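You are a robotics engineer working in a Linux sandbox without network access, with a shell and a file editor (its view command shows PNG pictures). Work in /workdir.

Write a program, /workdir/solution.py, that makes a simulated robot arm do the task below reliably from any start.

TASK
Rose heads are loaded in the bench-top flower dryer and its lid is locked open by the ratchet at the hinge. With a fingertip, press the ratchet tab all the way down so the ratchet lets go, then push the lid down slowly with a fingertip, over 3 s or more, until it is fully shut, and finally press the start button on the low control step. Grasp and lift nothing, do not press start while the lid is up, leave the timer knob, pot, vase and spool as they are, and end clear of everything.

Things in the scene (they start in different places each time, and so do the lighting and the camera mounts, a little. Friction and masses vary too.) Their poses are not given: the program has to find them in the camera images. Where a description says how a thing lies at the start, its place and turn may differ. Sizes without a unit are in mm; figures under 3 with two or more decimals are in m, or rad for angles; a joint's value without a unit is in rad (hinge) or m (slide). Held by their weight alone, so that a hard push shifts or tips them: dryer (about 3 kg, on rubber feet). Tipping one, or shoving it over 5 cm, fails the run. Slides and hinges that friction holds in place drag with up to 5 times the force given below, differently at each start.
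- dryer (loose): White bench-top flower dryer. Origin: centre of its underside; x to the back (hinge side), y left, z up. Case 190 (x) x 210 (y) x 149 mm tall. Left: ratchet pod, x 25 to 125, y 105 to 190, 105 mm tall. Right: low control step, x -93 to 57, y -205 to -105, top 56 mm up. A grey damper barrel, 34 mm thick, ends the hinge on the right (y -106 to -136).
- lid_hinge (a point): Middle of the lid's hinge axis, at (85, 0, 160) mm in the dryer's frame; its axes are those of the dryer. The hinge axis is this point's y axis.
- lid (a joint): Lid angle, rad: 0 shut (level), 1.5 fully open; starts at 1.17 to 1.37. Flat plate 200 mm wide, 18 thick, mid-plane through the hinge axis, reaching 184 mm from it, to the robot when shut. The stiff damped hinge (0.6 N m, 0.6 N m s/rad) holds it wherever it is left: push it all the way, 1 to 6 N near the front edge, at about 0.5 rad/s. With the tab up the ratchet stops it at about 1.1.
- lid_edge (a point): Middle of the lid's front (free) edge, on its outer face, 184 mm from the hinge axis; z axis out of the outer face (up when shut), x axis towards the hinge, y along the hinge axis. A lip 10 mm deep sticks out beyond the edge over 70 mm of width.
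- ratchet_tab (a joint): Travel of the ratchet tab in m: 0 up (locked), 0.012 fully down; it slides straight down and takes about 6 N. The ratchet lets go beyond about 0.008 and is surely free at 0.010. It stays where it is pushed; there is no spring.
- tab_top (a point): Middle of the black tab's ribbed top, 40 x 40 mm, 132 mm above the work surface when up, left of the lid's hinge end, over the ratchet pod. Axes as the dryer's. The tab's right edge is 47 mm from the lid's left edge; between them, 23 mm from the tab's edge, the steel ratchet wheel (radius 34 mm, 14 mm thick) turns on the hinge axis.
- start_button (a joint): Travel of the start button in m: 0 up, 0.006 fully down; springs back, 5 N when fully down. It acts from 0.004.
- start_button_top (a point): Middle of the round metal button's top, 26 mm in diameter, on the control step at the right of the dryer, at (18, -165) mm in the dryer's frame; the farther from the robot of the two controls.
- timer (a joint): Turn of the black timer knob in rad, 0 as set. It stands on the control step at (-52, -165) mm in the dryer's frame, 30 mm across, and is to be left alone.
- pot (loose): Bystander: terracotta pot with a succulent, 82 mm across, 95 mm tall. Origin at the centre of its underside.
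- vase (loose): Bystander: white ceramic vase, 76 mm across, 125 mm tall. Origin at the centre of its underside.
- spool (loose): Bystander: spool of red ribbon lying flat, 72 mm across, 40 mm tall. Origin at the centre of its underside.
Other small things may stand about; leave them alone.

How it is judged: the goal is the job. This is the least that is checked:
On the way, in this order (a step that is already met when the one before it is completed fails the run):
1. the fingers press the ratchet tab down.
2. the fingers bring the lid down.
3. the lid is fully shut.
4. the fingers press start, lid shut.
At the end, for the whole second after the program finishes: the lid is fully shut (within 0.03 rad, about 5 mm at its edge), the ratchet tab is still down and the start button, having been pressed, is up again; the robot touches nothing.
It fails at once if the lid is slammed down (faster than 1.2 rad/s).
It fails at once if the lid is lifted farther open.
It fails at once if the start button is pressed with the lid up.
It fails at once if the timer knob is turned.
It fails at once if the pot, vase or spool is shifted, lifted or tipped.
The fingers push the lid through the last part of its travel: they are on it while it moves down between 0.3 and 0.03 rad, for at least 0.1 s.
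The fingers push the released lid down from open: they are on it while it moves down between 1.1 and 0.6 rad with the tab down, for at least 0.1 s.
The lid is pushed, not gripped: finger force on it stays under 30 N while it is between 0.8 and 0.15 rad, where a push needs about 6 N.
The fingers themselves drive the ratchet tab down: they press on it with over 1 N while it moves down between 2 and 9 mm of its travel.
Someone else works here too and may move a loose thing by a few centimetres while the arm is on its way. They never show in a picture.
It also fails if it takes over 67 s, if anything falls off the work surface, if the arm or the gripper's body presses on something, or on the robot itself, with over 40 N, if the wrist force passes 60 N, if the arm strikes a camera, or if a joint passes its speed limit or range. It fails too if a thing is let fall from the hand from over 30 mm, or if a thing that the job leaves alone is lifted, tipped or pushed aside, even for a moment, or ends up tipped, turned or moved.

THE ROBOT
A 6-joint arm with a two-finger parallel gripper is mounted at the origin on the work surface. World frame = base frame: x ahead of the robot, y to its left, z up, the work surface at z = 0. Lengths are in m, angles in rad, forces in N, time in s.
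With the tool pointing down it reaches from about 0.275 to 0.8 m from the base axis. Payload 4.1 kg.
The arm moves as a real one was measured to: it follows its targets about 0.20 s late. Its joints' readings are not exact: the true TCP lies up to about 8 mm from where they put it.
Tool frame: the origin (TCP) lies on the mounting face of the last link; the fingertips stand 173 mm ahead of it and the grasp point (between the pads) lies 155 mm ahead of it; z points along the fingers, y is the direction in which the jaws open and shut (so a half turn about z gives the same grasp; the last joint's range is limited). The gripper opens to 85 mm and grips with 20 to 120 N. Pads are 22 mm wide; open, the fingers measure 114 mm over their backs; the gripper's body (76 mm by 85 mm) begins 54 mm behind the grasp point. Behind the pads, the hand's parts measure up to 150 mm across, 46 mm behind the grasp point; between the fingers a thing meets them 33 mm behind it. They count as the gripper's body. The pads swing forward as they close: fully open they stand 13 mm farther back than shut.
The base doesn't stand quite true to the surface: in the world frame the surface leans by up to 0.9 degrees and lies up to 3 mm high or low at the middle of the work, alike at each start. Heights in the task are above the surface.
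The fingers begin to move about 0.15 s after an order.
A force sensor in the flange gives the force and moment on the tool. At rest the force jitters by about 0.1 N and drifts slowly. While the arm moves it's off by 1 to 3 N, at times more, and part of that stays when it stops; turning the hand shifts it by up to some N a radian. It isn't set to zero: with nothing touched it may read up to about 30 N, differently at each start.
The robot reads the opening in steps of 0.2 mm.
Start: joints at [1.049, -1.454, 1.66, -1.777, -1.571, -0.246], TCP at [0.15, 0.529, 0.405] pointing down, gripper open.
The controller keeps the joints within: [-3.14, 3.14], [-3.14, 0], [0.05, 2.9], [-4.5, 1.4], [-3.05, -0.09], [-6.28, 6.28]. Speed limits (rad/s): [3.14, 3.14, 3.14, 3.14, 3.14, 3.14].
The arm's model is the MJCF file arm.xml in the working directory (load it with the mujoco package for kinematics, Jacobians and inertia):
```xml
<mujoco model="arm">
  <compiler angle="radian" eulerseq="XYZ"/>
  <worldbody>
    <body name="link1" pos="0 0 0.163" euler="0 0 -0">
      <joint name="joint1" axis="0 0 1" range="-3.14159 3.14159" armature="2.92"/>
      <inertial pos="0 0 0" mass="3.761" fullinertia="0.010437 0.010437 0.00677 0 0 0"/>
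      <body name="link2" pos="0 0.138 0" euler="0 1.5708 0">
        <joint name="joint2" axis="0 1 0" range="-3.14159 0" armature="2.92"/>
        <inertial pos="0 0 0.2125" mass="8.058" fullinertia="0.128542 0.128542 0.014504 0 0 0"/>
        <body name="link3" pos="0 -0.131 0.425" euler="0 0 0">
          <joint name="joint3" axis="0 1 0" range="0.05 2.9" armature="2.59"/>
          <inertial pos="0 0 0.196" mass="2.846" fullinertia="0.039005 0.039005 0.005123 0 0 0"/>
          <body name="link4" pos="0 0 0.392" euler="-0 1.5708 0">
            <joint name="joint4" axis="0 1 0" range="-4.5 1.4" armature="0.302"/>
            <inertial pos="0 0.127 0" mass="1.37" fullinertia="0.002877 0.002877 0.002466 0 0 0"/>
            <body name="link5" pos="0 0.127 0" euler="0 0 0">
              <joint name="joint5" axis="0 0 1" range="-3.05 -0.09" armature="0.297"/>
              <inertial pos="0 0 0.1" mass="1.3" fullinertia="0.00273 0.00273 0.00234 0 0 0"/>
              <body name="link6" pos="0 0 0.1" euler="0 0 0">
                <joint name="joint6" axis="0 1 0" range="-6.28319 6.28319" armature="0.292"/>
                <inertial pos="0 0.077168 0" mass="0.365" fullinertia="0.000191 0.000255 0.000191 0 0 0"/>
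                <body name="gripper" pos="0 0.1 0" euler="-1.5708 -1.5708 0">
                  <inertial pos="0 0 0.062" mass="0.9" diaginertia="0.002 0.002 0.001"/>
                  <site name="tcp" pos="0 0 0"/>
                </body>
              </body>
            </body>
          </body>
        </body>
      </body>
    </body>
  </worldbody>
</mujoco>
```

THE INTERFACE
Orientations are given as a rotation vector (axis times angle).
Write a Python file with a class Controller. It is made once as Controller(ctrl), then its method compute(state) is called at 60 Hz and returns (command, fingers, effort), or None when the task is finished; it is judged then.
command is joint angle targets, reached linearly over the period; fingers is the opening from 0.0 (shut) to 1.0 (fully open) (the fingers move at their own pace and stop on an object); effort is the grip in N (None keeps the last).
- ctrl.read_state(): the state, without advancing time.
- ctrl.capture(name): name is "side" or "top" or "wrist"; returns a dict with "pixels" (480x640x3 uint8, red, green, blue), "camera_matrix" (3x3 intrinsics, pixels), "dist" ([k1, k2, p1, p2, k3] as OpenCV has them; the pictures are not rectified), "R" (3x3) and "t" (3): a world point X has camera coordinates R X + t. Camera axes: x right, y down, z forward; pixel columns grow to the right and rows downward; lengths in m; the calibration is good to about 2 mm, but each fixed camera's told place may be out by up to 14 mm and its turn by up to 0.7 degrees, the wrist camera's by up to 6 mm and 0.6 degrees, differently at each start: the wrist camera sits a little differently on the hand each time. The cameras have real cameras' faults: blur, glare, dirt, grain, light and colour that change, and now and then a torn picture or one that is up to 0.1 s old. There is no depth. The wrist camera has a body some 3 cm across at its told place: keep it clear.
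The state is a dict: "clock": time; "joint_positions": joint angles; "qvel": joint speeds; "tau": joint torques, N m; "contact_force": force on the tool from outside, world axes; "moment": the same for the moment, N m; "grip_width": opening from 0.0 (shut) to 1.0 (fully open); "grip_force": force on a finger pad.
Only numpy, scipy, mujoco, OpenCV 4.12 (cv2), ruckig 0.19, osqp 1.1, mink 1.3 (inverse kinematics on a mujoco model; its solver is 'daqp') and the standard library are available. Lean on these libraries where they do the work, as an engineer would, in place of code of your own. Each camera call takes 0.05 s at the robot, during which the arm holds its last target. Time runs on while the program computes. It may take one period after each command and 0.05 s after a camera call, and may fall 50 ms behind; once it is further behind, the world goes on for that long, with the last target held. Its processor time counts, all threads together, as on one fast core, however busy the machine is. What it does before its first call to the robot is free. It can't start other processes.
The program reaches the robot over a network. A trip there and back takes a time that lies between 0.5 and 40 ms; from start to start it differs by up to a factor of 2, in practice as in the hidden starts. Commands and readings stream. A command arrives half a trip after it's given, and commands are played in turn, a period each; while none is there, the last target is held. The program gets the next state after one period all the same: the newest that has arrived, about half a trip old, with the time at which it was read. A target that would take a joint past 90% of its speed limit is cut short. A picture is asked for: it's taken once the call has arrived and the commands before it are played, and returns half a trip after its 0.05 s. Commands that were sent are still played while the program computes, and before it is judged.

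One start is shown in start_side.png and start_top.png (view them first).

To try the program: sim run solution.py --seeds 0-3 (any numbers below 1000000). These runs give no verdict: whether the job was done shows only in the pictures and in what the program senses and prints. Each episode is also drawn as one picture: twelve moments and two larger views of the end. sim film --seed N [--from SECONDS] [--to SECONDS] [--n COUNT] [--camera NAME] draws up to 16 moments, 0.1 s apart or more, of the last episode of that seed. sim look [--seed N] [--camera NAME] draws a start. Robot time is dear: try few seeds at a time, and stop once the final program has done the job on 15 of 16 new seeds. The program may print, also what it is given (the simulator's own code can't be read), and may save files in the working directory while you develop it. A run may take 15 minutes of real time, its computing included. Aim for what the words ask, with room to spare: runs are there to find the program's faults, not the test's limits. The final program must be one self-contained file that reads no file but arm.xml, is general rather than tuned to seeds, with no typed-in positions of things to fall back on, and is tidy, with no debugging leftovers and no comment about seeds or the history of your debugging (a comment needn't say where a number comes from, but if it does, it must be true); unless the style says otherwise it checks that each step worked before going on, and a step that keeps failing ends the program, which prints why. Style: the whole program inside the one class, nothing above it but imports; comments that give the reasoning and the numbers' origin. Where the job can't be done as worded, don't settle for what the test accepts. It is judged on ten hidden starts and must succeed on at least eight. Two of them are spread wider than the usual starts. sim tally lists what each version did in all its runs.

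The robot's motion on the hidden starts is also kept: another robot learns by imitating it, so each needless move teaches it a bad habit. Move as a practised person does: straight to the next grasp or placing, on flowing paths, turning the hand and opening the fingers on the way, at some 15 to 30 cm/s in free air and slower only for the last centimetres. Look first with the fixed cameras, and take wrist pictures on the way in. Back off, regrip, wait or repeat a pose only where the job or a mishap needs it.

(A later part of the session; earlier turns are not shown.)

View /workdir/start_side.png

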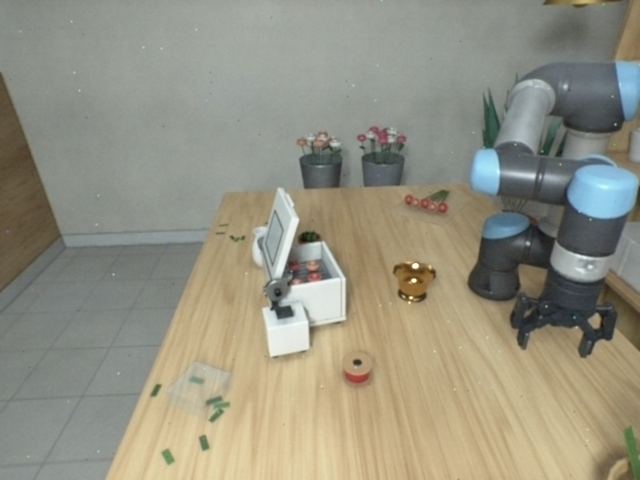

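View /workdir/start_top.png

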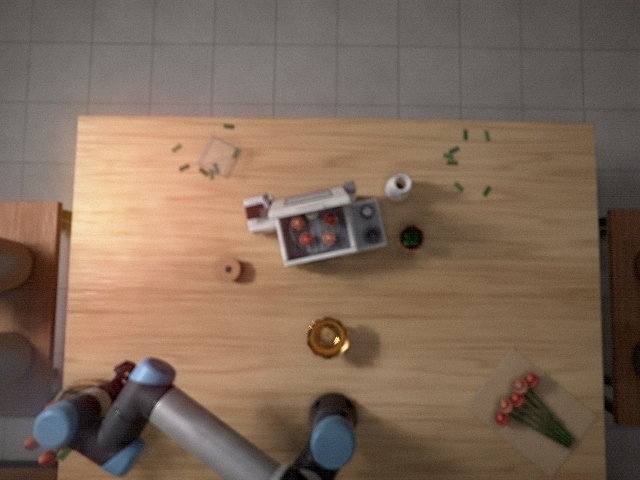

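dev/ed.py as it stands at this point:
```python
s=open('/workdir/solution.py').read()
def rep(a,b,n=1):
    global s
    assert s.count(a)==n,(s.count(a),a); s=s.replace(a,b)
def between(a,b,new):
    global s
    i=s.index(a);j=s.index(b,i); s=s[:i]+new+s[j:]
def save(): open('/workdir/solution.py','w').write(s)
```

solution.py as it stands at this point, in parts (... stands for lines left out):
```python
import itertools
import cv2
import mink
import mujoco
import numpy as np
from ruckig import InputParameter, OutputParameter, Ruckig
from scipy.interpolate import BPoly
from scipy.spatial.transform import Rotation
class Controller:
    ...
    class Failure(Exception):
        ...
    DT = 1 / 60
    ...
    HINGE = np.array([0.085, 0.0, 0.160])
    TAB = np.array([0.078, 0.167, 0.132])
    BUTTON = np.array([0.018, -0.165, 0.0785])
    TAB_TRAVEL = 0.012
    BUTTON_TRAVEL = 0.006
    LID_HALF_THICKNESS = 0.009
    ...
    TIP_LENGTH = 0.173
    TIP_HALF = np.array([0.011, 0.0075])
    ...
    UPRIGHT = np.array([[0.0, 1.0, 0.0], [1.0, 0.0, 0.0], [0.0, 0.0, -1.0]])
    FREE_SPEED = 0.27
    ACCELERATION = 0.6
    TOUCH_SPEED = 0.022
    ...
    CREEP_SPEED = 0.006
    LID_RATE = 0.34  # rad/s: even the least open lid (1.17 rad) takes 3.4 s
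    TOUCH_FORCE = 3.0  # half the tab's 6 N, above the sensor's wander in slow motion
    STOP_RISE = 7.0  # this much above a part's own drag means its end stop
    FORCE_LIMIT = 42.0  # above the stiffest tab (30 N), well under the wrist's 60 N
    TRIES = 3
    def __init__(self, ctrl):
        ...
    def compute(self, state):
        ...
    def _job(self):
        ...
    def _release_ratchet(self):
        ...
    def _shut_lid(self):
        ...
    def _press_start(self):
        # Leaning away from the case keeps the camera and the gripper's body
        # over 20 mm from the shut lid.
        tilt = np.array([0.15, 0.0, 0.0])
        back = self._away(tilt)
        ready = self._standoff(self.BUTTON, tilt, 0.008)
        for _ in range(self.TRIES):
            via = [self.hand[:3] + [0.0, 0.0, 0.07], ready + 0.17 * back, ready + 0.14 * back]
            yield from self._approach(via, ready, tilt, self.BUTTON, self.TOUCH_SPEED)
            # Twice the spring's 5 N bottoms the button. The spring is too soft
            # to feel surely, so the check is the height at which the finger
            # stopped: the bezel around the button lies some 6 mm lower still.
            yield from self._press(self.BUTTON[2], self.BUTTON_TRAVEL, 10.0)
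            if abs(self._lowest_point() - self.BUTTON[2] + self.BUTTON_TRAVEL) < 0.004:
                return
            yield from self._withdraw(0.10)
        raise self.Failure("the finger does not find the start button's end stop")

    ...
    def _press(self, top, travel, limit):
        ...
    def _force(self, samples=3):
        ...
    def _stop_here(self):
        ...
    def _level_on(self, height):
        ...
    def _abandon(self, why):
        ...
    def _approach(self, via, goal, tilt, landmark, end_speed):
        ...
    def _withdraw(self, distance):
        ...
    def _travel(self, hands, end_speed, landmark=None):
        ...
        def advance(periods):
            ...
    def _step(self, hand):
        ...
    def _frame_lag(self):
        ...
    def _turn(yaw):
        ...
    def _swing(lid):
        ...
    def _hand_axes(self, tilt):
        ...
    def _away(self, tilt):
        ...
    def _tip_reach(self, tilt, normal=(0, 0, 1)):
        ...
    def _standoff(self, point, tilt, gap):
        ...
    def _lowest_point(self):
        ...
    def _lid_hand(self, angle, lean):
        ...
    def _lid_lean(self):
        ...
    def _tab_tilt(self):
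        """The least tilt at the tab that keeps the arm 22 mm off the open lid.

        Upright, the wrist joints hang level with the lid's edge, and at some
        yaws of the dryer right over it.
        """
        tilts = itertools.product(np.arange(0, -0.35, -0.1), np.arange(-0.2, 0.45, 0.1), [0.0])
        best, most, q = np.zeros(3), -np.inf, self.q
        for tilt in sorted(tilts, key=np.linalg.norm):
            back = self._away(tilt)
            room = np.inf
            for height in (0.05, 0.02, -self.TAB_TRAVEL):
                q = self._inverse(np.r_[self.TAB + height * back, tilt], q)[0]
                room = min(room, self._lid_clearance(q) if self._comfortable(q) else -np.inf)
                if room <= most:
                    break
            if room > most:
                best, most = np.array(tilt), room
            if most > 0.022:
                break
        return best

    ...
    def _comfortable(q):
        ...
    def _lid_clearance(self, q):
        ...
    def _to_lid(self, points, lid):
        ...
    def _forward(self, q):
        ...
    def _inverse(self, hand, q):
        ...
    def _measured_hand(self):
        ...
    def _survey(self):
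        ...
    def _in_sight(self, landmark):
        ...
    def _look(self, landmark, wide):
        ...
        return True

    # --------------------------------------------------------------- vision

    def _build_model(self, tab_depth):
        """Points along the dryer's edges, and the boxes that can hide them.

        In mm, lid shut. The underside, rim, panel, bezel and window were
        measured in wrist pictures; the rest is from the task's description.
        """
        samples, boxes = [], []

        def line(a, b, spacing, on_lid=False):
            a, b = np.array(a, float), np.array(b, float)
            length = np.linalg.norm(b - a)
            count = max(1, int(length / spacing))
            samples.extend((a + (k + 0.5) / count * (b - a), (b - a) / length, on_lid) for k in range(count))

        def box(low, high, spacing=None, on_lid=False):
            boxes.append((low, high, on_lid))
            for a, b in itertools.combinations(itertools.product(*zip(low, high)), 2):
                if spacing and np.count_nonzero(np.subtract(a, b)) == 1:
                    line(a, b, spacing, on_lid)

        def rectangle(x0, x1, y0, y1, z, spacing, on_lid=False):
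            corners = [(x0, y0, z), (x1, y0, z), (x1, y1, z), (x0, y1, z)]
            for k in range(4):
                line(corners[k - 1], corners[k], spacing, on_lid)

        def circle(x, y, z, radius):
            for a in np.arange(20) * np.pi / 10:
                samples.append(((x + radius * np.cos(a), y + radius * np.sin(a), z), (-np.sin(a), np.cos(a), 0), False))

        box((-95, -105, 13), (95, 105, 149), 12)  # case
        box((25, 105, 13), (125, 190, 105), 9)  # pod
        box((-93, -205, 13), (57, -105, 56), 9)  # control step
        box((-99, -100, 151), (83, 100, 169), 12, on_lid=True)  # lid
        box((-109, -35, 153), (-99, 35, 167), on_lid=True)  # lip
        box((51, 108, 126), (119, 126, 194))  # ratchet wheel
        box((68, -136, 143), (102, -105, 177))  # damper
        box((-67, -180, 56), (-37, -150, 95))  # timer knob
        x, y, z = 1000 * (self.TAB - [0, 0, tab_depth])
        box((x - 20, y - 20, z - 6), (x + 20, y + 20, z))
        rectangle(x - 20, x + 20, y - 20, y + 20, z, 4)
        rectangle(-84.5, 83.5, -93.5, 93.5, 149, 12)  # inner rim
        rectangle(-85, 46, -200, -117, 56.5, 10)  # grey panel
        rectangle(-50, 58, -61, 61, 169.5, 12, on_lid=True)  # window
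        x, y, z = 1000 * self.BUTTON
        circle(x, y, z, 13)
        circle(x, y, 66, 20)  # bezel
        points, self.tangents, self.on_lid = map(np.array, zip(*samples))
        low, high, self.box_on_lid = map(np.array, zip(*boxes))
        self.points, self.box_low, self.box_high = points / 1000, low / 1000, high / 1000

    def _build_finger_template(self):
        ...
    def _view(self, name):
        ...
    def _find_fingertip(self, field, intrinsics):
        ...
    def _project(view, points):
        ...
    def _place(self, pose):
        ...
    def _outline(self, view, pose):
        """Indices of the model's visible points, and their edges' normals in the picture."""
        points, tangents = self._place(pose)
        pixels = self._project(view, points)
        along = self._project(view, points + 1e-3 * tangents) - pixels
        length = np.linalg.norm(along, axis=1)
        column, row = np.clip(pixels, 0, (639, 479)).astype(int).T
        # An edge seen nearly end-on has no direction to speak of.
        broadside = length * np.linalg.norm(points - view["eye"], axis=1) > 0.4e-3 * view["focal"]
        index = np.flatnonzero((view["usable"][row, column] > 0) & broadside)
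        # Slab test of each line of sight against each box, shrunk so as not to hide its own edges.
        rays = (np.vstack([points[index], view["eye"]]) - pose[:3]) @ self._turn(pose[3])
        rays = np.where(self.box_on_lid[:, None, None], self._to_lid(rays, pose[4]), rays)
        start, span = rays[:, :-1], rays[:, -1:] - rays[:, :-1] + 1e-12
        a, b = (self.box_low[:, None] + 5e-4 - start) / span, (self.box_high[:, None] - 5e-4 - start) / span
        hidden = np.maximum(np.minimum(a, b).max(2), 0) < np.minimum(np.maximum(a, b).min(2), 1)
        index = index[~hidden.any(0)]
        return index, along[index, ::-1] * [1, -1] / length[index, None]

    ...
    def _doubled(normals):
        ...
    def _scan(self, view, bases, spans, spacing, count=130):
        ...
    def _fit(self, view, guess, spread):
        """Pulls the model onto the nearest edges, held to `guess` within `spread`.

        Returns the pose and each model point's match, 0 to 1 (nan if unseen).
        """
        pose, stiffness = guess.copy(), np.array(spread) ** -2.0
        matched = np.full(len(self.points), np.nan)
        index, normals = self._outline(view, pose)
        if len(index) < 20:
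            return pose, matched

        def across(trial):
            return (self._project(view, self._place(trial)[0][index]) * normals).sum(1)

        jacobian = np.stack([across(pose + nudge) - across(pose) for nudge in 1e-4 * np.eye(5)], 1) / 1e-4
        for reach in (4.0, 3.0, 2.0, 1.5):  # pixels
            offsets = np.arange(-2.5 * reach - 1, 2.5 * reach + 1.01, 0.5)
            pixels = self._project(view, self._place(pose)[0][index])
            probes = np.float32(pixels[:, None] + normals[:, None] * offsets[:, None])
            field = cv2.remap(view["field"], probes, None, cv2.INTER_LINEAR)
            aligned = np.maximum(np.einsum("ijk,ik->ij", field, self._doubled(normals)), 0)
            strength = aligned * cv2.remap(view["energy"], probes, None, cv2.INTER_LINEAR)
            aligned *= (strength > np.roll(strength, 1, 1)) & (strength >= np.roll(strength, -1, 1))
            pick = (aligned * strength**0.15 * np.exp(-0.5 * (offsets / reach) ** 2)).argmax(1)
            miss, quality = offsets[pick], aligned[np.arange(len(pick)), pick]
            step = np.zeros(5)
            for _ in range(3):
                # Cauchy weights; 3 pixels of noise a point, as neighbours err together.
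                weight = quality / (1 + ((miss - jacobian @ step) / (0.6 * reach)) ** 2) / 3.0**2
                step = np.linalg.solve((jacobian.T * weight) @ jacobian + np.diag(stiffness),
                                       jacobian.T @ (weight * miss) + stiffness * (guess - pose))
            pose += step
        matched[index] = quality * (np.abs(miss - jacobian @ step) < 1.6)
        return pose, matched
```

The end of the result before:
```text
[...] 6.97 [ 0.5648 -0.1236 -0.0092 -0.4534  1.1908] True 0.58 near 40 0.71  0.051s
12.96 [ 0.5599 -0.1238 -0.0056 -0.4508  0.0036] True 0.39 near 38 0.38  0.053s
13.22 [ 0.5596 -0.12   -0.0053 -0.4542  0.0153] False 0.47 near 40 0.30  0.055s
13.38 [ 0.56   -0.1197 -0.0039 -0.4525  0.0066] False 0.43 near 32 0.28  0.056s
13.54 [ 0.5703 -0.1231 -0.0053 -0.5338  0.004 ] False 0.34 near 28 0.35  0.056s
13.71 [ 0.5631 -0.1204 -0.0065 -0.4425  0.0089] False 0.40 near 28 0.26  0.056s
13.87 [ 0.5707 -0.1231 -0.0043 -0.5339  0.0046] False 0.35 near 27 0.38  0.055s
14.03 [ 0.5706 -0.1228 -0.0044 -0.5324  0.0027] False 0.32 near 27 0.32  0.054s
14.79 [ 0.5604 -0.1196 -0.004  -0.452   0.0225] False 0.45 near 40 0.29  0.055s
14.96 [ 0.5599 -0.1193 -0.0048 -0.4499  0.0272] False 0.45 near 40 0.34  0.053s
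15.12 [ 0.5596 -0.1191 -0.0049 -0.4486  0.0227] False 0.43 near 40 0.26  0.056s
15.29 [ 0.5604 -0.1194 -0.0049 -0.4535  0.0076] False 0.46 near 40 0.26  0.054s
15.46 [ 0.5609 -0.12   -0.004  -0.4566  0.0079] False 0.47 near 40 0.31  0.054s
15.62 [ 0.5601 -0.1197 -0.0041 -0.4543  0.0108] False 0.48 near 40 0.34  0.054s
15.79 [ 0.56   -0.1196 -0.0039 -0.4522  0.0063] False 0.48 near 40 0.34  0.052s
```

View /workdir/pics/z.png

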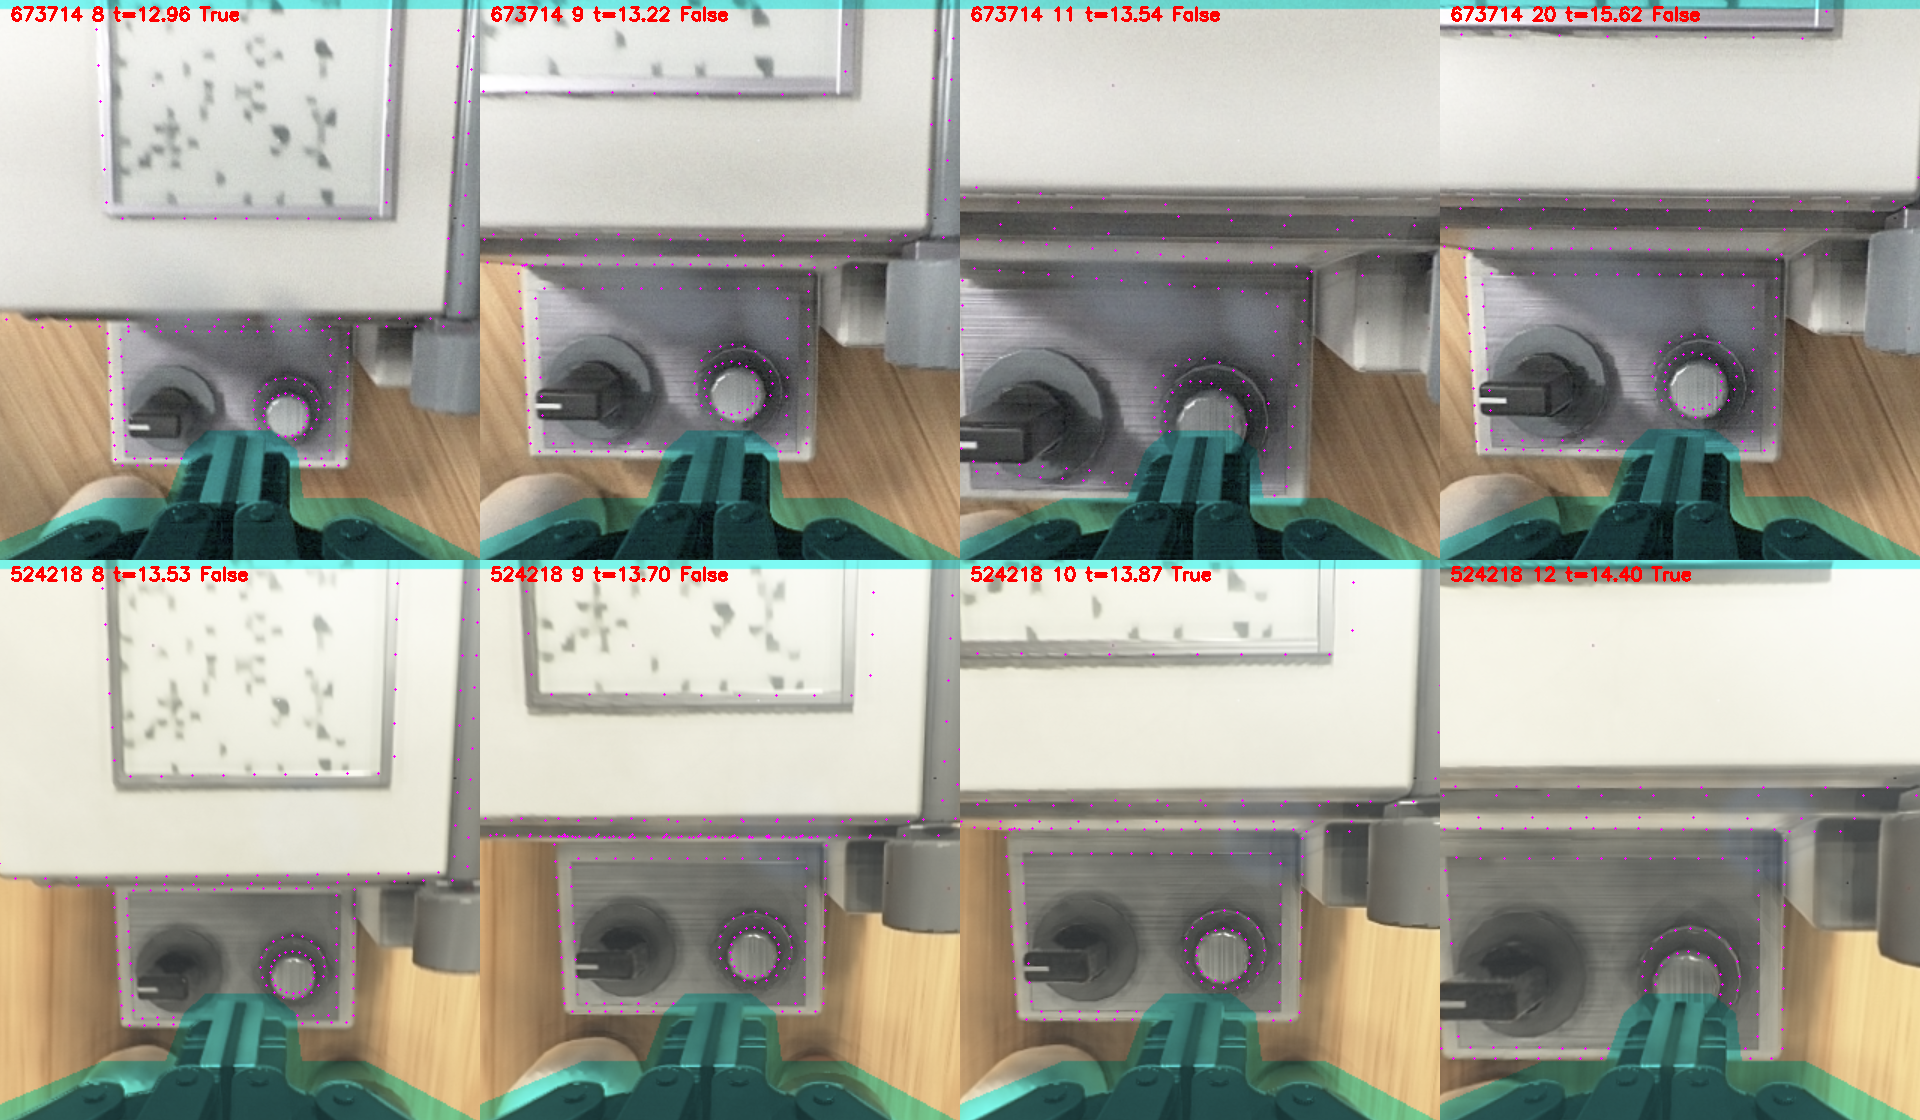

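```bash
cd /workdir/dev; python - <<'E'
from ed import *
rep("""        tilt = np.array([0.15, 0.0, 0.0])
""","""        tilt = np.array([0.15, 0.0, 0.0])
        # The shut lid passes so near the camera that small errors of the mount
        # would shift its edges by many pixels. Only the control step is fitted.
        self.wanted = self.points[:, 1] < -0.106
""")
rep("""        circle(x, y, 66, 20)  # bezel
""","""        circle(x, y, 66, 20)  # bezel
        circle(-52, -165, 62, 27.5)  # timer dial
""")
rep("""low / 1000, high / 1000
""","""low / 1000, high / 1000
        self.wanted = np.ones(len(points), bool)
""")
rep("np.flatnonzero((view[\"usable\"][row, column] > 0) & broadside)","np.flatnonzero(self.wanted & broadside & (view[\"usable\"][row, column] > 0))")
rep("rim, panel, bezel and window were\n        measured in wrist pictures; the rest is from the task's description.","rim, panel, bezel, dial and window\n        were measured in wrist pictures, and the parts that only hide others are\n        rough; the rest is from the task's description.")
rep("jacobian @ step) < 1.6)","jacobian @ step) < 2.0)")
save()
E
cd ..; cat > dev/stress.py <<'E'
import sys;sys.path.insert(0,'.')
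import pickle,glob,numpy as np,cv2,time
from solution import Controller as C
np.set_printoptions(precision=3,suppress=True,linewidth=170)
rng=np.random.default_rng(0);R=[];ims=[]
for f in sorted(glob.glob('data/r_*'))[-int(sys.argv[1]):]:
    log,pics,ev=pickle.load(open(f,'rb'))
    class W:
        def capture(s,n): return s.shot
    w=W();c=C(w);w0=[p for p in pics if p['name']=='wrist'][0]['shot'];tip,axes=c._forward(log[0]['st']['joint_positions']);c.tool_to_camera=w0['R']@axes;c.tip_in_camera=w0['R']@tip+w0['t']
    fit=c._fit;o=[];c._fit=lambda *a:(o.append(fit(*a)),o[-1])[1];view=c._view;line=[]
    for p in [p for p in pics if 'ok' in p][:15]:
        st=0 if p['t']<ev[0][2] else 1 if p['lm'][1]>0 else 2
        c._build_model(.012 if st else 0)
        if st==2: c.wanted=c.points[:,1]<-.106
        w.shot=p['shot'];v=view('wrist');c._view=lambda n:v;lm=p['lm'];at=lambda q:(q[:3]+c._turn(q[3])@lm)[:2]
        def look(prior):
            c.pose=c.last_fix=prior;c._look(lm,False);r,m=o[-1];near=m[np.linalg.norm(c.points-lm,axis=1)<.033]
            return r,(np.nanmean(near) if np.isfinite(near).sum()>=8 else 0),np.nanmean(m)
        r0,n0,a0=look(p['prior']);line.append('%d:%.2f'%(st,n0)+(str((at(r0)*1e3).round().astype(int)) if st==2 else ''))
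        for k in range(5):
            a=rng.uniform(0,6.28);d=rng.uniform(.02,.05);r,n,al=look(r0+[d*np.cos(a),d*np.sin(a),0,rng.uniform(-.12,.12),0])
            R.append((st,np.linalg.norm(at(r)-at(r0)),n,al,p['hand'][2]-lm[2],abs(r[3]-r0[3])))
    print(f[-10:],*line)
R=np.array(R)
for st in range(3):
    r=R[R[:,0]==st];g=r[:,1]<.005
    print(st,len(r),'right',g.mean().round(2),'near pct',np.percentile(r[g,2],[2,10,50]),'all',np.percentile(r[g,3],[2,10,50]),'yaw',np.percentile(r[g,5],[50,90,100]));print(r[~g&(r[:,2]>.25),1:])
E
python dev/stress.py 8 2>&1 | grep -v Warn
```

```text
  return r,(np.nanmean(near) if np.isfinite(near).sum()>=8 else 0),np.nanmean(m)
688241.pkl 0:0.59 0:0.82 0:0.76 0:0.82 1:0.67 1:0.88 1:0.85 1:0.68 2:0.68[588 -46] 2:0.67[588 -46] 2:0.62[587 -45]
547382.pkl 0:0.75 0:0.76 0:0.77 0:0.71 1:0.82 1:0.70 1:0.49 1:0.47 2:0.67[ 537 -172] 2:0.74[ 536 -173] 2:0.69[ 536 -173] 2:0.78[ 537 -172] 2:0.78[ 536 -172]
408824.pkl 0:0.75 0:0.80 0:0.86 0:0.92 1:0.93 1:0.88 1:0.77 1:0.51 2:0.68[ 597 -168] 2:0.66[ 596 -167]
520372.pkl 0:0.78 0:0.78 0:0.79 0:0.90 1:0.56 1:0.75 1:0.80 1:0.57 2:0.66[520 -98] 2:0.73[520 -97]
136169.pkl 0:0.74 0:0.73 0:0.66 0:0.66 0:0.75 1:0.73 1:0.80 1:0.73 1:0.44 2:0.76[553 -54] 2:0.77[552 -54]
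524218.pkl 0:0.59 0:0.65 0:0.71 0:0.89 1:0.73 1:0.73 1:0.76 1:0.76 2:0.69[ 501 -189] 2:0.64[ 501 -189] 2:0.66[ 501 -189] 2:0.68[ 501 -188] 2:0.62[ 500 -188]
598906.pkl 0:0.72 0:0.63 0:0.64 0:0.85 1:0.80 1:0.76 1:0.71 1:0.43 1:0.55 2:0.63[ 504 -224] 2:0.67[ 503 -224]
673714.pkl 0:0.86 0:0.85 0:0.85 0:0.59 1:0.80 1:0.75 1:0.75 1:0.73 2:0.60[ 505 -280] 2:0.77[ 505 -280] 2:0.79[ 506 -279] 2:0.72[ 506 -279] 2:0.85[ 506 -279] 2:0.82[ 506 -279] 2:0.88[ 506 -279]
0 165 right 1.0 near pct [0.559 0.614 0.757] all [0.528 0.572 0.707] yaw [0.005 0.017 0.057]
[]
1 165 right 1.0 near pct [0.441 0.518 0.737] all [0.462 0.532 0.678] yaw [0.002 0.006 0.046]
[]
2 140 right 0.99 near pct [0.557 0.611 0.699] all [0.543 0.59  0.666] yaw [0.008 0.02  0.084]
[]
```

```bash
cd /workdir/dev; python - <<'E'
from ed import *
rep("for height in (0.05, 0.02, -self.TAB_TRAVEL):","for height in (-self.TAB_TRAVEL, 0.02, 0.05):")
save()
E
cd ..; cat > dev/inject.py <<'E'

_L=Controller
class Controller(_L):
    # Shifts the belief (not the hand) as a moved dryer would leave it.
    def shove(s,tag):
        rng=np.random.default_rng(); a=rng.uniform(0,6.28); d=np.array([.04*np.cos(a),.04*np.sin(a),0,rng.uniform(-.08,.08)])
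        print('shove',tag,np.round(d[:3]@s._turn(s.frame[3]),3),round(d[3],2)); return d
    def _look(s,l,wide):
        return _L._look(s,l,wide)
    def _tab_tilt(s):
        d=s.shove('tab'); s.pose=s.pose+np.r_[d,0]; s.last_fix=s.pose; s.frame=s.pose[:4].copy(); s.hand=s._measured_hand(); s.easing_in.current_position=s.pose[[0,1,3]].tolist()
        return _L._tab_tilt(s)
    def _press_start(s):
        d=s.shove('button'); s.pose=s.pose+np.r_[d,0]; s.last_fix=s.pose; s.frame+=d; s.hand=s._measured_hand(); s.easing_in.current_position=s.frame[[0,1,3]].tolist()
        yield from _L._press_start(s)
E
cat solution.py dev/logger.py dev/inject.py > dev/injected.py; sim run dev/injected.py --seeds 8-11;  python dev/rep.py 4 -v; cat > dev/gaps.py <<'E'
import pickle,glob,numpy as np,sys
for f in sorted(glob.glob('data/r_*'))[-int(sys.argv[1]):]:
    log,pics,ev=pickle.load(open(f,'rb'));t=np.array([l['st']['clock'] for l in log]);d=np.diff(t);print(f[-10:],[(round(float(a),1),round(float(b),2)) for a,b in zip(t[:-1][d>.11],d[d>.11])],np.median(d[d>.04]).round(3))
E
python dev/gaps.py 10
```

View /workdir/pics/rep.png

```text
seed 8: ran (20.03 s, 1.24 s of it while the program computed)
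  peaks (forces smoothed over 0.04 s; joint_speed as a share of its limit): {'wrist_N': 21.12, 'joint_speed': 0.26}
  printed:
    shove tab [ 0.003 -0.04   0.   ] 0.03
    shove button [ 0.018 -0.036  0.   ] 0.0
    Done: tab down, lid shut, start pressed.
    /workdir/data/r_1799218934950668.pkl [ 0.608 -0.058  0.    -0.022  1.289]
    press [5.6    7.1667 0.0123]
    level [7.1667e+00 4.2000e-03 3.0000e-04]
    level [ 1.39e+01  4.70e-03 -1.10e-03]
    press [1.64833e+01 1.76500e+01 3.00000e-04]
seed 9: ran (19.05 s, 1.45 s of it while the program computed)
  peaks (forces smoothed over 0.04 s; joint_speed as a share of its limit): {'wrist_N': 22.41, 'joint_speed': 0.36}
  printed:
    shove tab [-0.037 -0.015  0.   ] -0.04
    shove button [ 0.007 -0.039  0.   ] -0.03
    Done: tab down, lid shut, start pressed.
    /workdir/data/r_1799218937230295.pkl [ 0.489  0.019 -0.     0.67   1.294]
    press [5.0083 6.5417 0.0123]
    level [ 6.5417e+00  2.4000e-03 -3.0000e-04]
    level [ 1.31083e+01  4.10000e-03 -1.60000e-03]
    press [1.56500e+01 1.66333e+01 2.60000e-03]
seed 10: ran (19.37 s, 1.48 s of it while the program computed)
  peaks (forces smoothed over 0.04 s; joint_speed as a share of its limit): {'wrist_N': 19.11, 'joint_speed': 0.3}
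  printed:
    shove tab [ 0.038 -0.011  0.   ] -0.08
    shove button [0.039 0.01  0.   ] 0.04
    Done: tab down, lid shut, start pressed.
    /workdir/data/r_1799218927302759.pkl [ 0.589 -0.106 -0.    -0.528  1.191]
    press [5.2167 6.8833 0.0126]
    level [ 6.8833e+00  3.0000e-03 -2.4000e-03]
    level [ 1.31333e+01  4.70000e-03 -1.50000e-03]
    press [1.56333e+01 1.68333e+01 4.00000e-04]
seed 11: ran (19.02 s, 1.0 s of it while the program computed)
  peaks (forces smoothed over 0.04 s; joint_speed as a share of its limit): {'wrist_N': 20.69, 'joint_speed': 0.4}
  printed:
    shove tab [0.04  0.003 0.   ] -0.06
    shove button [-0.038  0.011  0.   ] -0.04
    Done: tab down, lid shut, start pressed.
    /workdir/data/r_1799218931853618.pkl [ 0.574 -0.074  0.    -0.158  1.312]
    press [4.8167 6.4167 0.0125]
    level [ 6.4167e+00  2.8000e-03 -4.9000e-03]
    level [ 1.3125e+01  4.4000e-03 -8.7000e-03]
    press [1.54833e+01 1.66500e+01 3.00000e-04]
seed 8 drawn, picture: /workdir/pics/film_22_8.png
seed 9 drawn, picture: /workdir/pics/film_22_9.png
seed 10 drawn, picture: /workdir/pics/film_22_10.png
seed 11 drawn, picture: /workdir/pics/film_22_11.png
4 run
data/r_1799218927302759.pkl
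side 0.02 [ 0.56  -0.069 -0.    -0.438  1.183] n 403 0.63
wrist 4.17 [ 0.567 -0.092 -0.003 -0.451  1.189] n 144 0.68 False [-0.173  0.052  0.182] 0.080 (11, 27)
wrist 4.33 [ 0.568 -0.092 -0.001 -0.448  1.192] n 140 0.68 True [-0.129  0.043  0.178] 0.060 (11, 27)
wrist 4.60 [ 0.567 -0.092 -0.002 -0.451  1.192] n 119 0.74 True [-0.054  0.027  0.16 ] 0.169 (11, 27)
wrist 4.86 [ 0.567 -0.093 -0.002 -0.45   1.192] n 141 0.74 True [-0.     0.011  0.114] 0.050 (11, 27)
wrist 5.12 [ 0.566 -0.094 -0.002 -0.452  1.192] n 111 0.73 True [0.007 0.003 0.052] 0.069 (11, 27)
wrist 7.47 [ 0.565 -0.094 -0.004 -0.453  1.192] n 107 0.69 True [0.001 0.005 0.04 ] 0.127 (11, 27)
wrist 7.73 [ 0.566 -0.093 -0.005 -0.45   1.192] n 143 0.75 True [0.003 0.005 0.106] 0.186 (11, 27)
wrist 8.00 [ 0.566 -0.093 -0.004 -0.452  1.193] n 166 0.72 True [ 0.004 -0.023  0.169] 0.057 (11, 27)
wrist 8.27 [ 0.565 -0.094 -0.002 -0.456  1.184] n 220 0.69 True [ 0.001 -0.082  0.198] 0.144 (11, 27)
wrist 14.33 [ 0.574 -0.099 -0.001 -0.496  0.   ] n 84 0.71 False [-0.027  0.025  0.141] 0.357 (11, 27)
wrist 14.55 [ 0.569 -0.097 -0.003 -0.46   0.   ] n 123 0.67 True [-0.008 -0.002  0.109] 0.248 (11, 27)
wrist 14.82 [ 0.568 -0.097 -0.003 -0.458  0.   ] n 125 0.71 True [ 0.005 -0.006  0.077] 0.098 (11, 27)
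wrist 15.08 [ 0.567 -0.096 -0.003 -0.451  0.   ] n 122 0.63 True [ 0.017 -0.002  0.07 ] 0.072 (11, 27)
wrist 15.35 [ 0.567 -0.096 -0.003 -0.45   0.   ] n 115 0.73 True [ 0.009 -0.005  0.063] 0.057 (11, 27)
data/r_1799218931853618.pkl
side 0.02 [ 0.55  -0.079  0.    -0.097  1.28 ] n 355 0.72
wrist 3.69 [ 0.544 -0.067 -0.001 -0.083  1.312] n 98 0.67 False [-0.111  0.084  0.18 ] 0.060 (25, 29)
wrist 3.85 [ 0.544 -0.067 -0.001 -0.087  1.312] n 99 0.63 True [-0.075  0.062  0.172] 0.062 (24, 29)
wrist 4.12 [ 0.542 -0.067 -0.003 -0.095  1.312] n 125 0.67 True [-0.016  0.026  0.136] 0.067 (24, 30)
wrist 4.38 [ 0.541 -0.068 -0.004 -0.097  1.312] n 124 0.64 True [0.015 0.008 0.09 ] 0.056 (24, 30)
wrist 4.65 [ 0.54  -0.069 -0.005 -0.099  1.312] n 101 0.74 True [0.008 0.004 0.058] 0.195 (24, 30)
wrist 7.02 [ 0.539 -0.069 -0.006 -0.101  1.312] n 101 0.71 True [0.002 0.005 0.041] 0.191 (24, 30)
wrist 7.28 [ 0.54  -0.068 -0.008 -0.097  1.312] n 131 0.72 True [0.009 0.005 0.103] 0.189 (24, 30)
wrist 7.55 [ 0.539 -0.069 -0.008 -0.1    1.312] n 161 0.69 True [ 0.017 -0.017  0.165] 0.142 (25, 29)
wrist 7.81 [ 0.54  -0.069 -0.007 -0.1    1.303] n 216 0.64 True [ 0.021 -0.072  0.199] 0.215 (25, 29)
wrist 8.07 [ 0.539 -0.069 -0.009 -0.097  1.278] n 257 0.62 True [ 0.008 -0.128  0.202] 0.083 (25, 29)
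wrist 14.22 [ 0.546 -0.072 -0.006 -0.134  0.   ] n 100 0.67 False [-0.01   0.023  0.14 ] 0.071 (25, 29)
wrist 14.38 [ 0.539 -0.072 -0.006 -0.098  0.   ] n 117 0.60 True [-0.004  0.     0.112] 0.153 (25, 29)
wrist 14.65 [ 0.54  -0.072 -0.005 -0.103  0.   ] n 119 0.65 True [-0.008 -0.004  0.076] 0.175 (25, 29)
wrist 14.92 [ 0.541 -0.071 -0.005 -0.109  0.   ] n 121 0.61 True [-0.02  -0.003  0.07 ] 0.094 (25, 29)
wrist 15.18 [ 0.541 -0.07  -0.005 -0.112  0.   ] n 120 0.64 True [-0.011 -0.004  0.064] 0.167 (24, 31)
data/r_1799218934950668.pkl
side 0.01 [ 0.603 -0.026  0.    -0.045  1.297] n 333 0.71
wrist 4.02 [ 0.635 -0.007  0.001  0.051  1.29 ] n 144 0.34 False [-0.092  0.07   0.178] 0.057 (14, 26)
wrist 4.18 [ 0.634 -0.007 -0.     0.042  1.288] n 140 0.35 True [-0.058  0.044  0.167] 0.053 (14, 26)
wrist 4.45 [ 0.617  0.001  0.001 -0.055  1.285] n 148 0.67 True [-0.019  0.006  0.124] 0.055 (14, 26)
wrist 4.72 [ 0.618  0.001  0.002 -0.045  1.285] n 133 0.70 True [-0.006 -0.016  0.083] 0.072 (14, 26)
wrist 4.98 [ 0.618  0.001  0.001 -0.041  1.285] n 124 0.67 True [-0.005 -0.018  0.073] 0.201 (14, 26)
wrist 5.25 [ 0.617  0.     0.    -0.04   1.285] n 110 0.67 True [-0.002 -0.006  0.065] 0.156 (14, 26)
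wrist 5.52 [ 0.616 -0.001  0.    -0.045  1.285] n 81 0.71 True [ 0.    -0.     0.031] 0.183 (14, 26)
wrist 7.77 [ 0.616 -0.001 -0.    -0.049  1.285] n 90 0.64 True [0.002 0.001 0.04 ] 0.250 (14, 26)
wrist 8.03 [ 0.617  0.    -0.001 -0.047  1.285] n 125 0.69 True [ 0.007 -0.001  0.108] 0.063 (14, 26)
wrist 8.30 [ 0.617 -0.    -0.002 -0.053  1.279] n 152 0.68 True [ 0.015 -0.028  0.172] 0.061 (14, 26)
wrist 8.57 [ 0.616 -0.001 -0.001 -0.059  1.251] n 219 0.63 True [ 0.014 -0.087  0.201] 0.122 (14, 26)
wrist 15.23 [ 0.62  -0.003 -0.001 -0.056  0.   ] n 137 0.65 False [-0.017  0.022  0.135] 0.075 (14, 26)
wrist 15.40 [ 0.62  -0.003 -0.001 -0.056  0.   ] n 136 0.66 True [-0.006  0.     0.106] 0.110 (14, 26)
wrist 15.67 [ 0.62  -0.003 -0.    -0.055  0.   ] n 132 0.69 True [ 0.002 -0.012  0.074] 0.136 (14, 26)
wrist 15.93 [ 0.619 -0.003 -0.    -0.054  0.   ] n 132 0.67 True [ 0.004 -0.024  0.069] 0.178 (14, 26)
wrist 16.20 [ 0.619 -0.003 -0.    -0.053  0.   ] n 121 0.64 True [ 0.004 -0.015  0.063] 0.081 (14, 26)
data/r_1799218937230295.pkl
side 0.02 [ 0.502  0.071 -0.     0.707  1.382] n 374 0.51
side 1.17 [ 0.502  0.071 -0.     0.707  1.382] n 374 0.51
side 1.55 [ 0.502  0.071 -0.     0.707  1.381] n 374 0.52
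wrist 3.90 [ 0.504  0.039 -0.001  0.722  1.294] n 82 0.71 False [-0.003  0.062  0.173] 0.052 (25, 24)
wrist 4.07 [ 0.504  0.039 -0.001  0.727  1.294] n 96 0.79 True [-0.001  0.032  0.154] 0.051 (25, 24)
wrist 4.33 [ 0.505  0.038 -0.001  0.732  1.294] n 102 0.79 True [-0.004  0.005  0.105] 0.046 (25, 24)
wrist 4.59 [ 0.504  0.038 -0.001  0.732  1.294] n 104 0.75 True [-0.006 -0.004  0.075] 0.043 (25, 24)
wrist 4.86 [ 0.504  0.038 -0.     0.732  1.294] n 88 0.75 True [-0.001  0.     0.051] 0.045 (25, 24)
wrist 7.14 [ 0.504  0.038 -0.002  0.731  1.294] n 96 0.73 True [0.002 0.001 0.039] 0.060 (25, 24)
wrist 7.41 [ 0.504  0.038 -0.002  0.729  1.294] n 129 0.77 True [ 0.007 -0.001  0.103] 0.055 (25, 24)
wrist 7.67 [ 0.503  0.038 -0.002  0.726  1.294] n 161 0.71 True [ 0.014 -0.022  0.166] 0.057 (26, 24)
wrist 7.94 [ 0.503  0.037 -0.002  0.725  1.279] n 213 0.62 True [ 0.017 -0.077  0.199] 0.059 (26, 24)
wrist 14.43 [ 0.504  0.036 -0.001  0.712  0.   ] n 139 0.69 False [-0.016  0.022  0.136] 0.052 (26, 24)
wrist 14.59 [ 0.504  0.035 -0.001  0.712  0.   ] n 136 0.67 True [-0.006  0.     0.107] 0.174 (26, 24)
wrist 14.86 [0.503 0.035 0.    0.721 0.   ] n 136 0.65 True [-0.001 -0.014  0.074] 0.159 (26, 24)
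wrist 15.12 [0.502 0.034 0.    0.726 0.   ] n 136 0.64 True [ 0.003 -0.024  0.069] 0.057 (26, 24)
wrist 15.38 [0.502 0.033 0.    0.727 0.   ] n 121 0.65 True [-0.    -0.015  0.061] 0.060 (26, 24)
408824.pkl [(0.0, 0.8)] 0.083
520372.pkl [(0.0, 0.85)] 0.083
136169.pkl [(0.0, 0.62)] 0.083
524218.pkl [(0.0, 1.27)] 0.083
598906.pkl [(0.0, 0.33)] 0.083
673714.pkl [(0.0, 0.27)] 0.083
302759.pkl [(0.0, 1.45), (14.3, 0.13)] 0.083
853618.pkl [(0.0, 1.19)] 0.083
950668.pkl [(0.0, 1.46)] 0.083
230295.pkl [] 0.083
```

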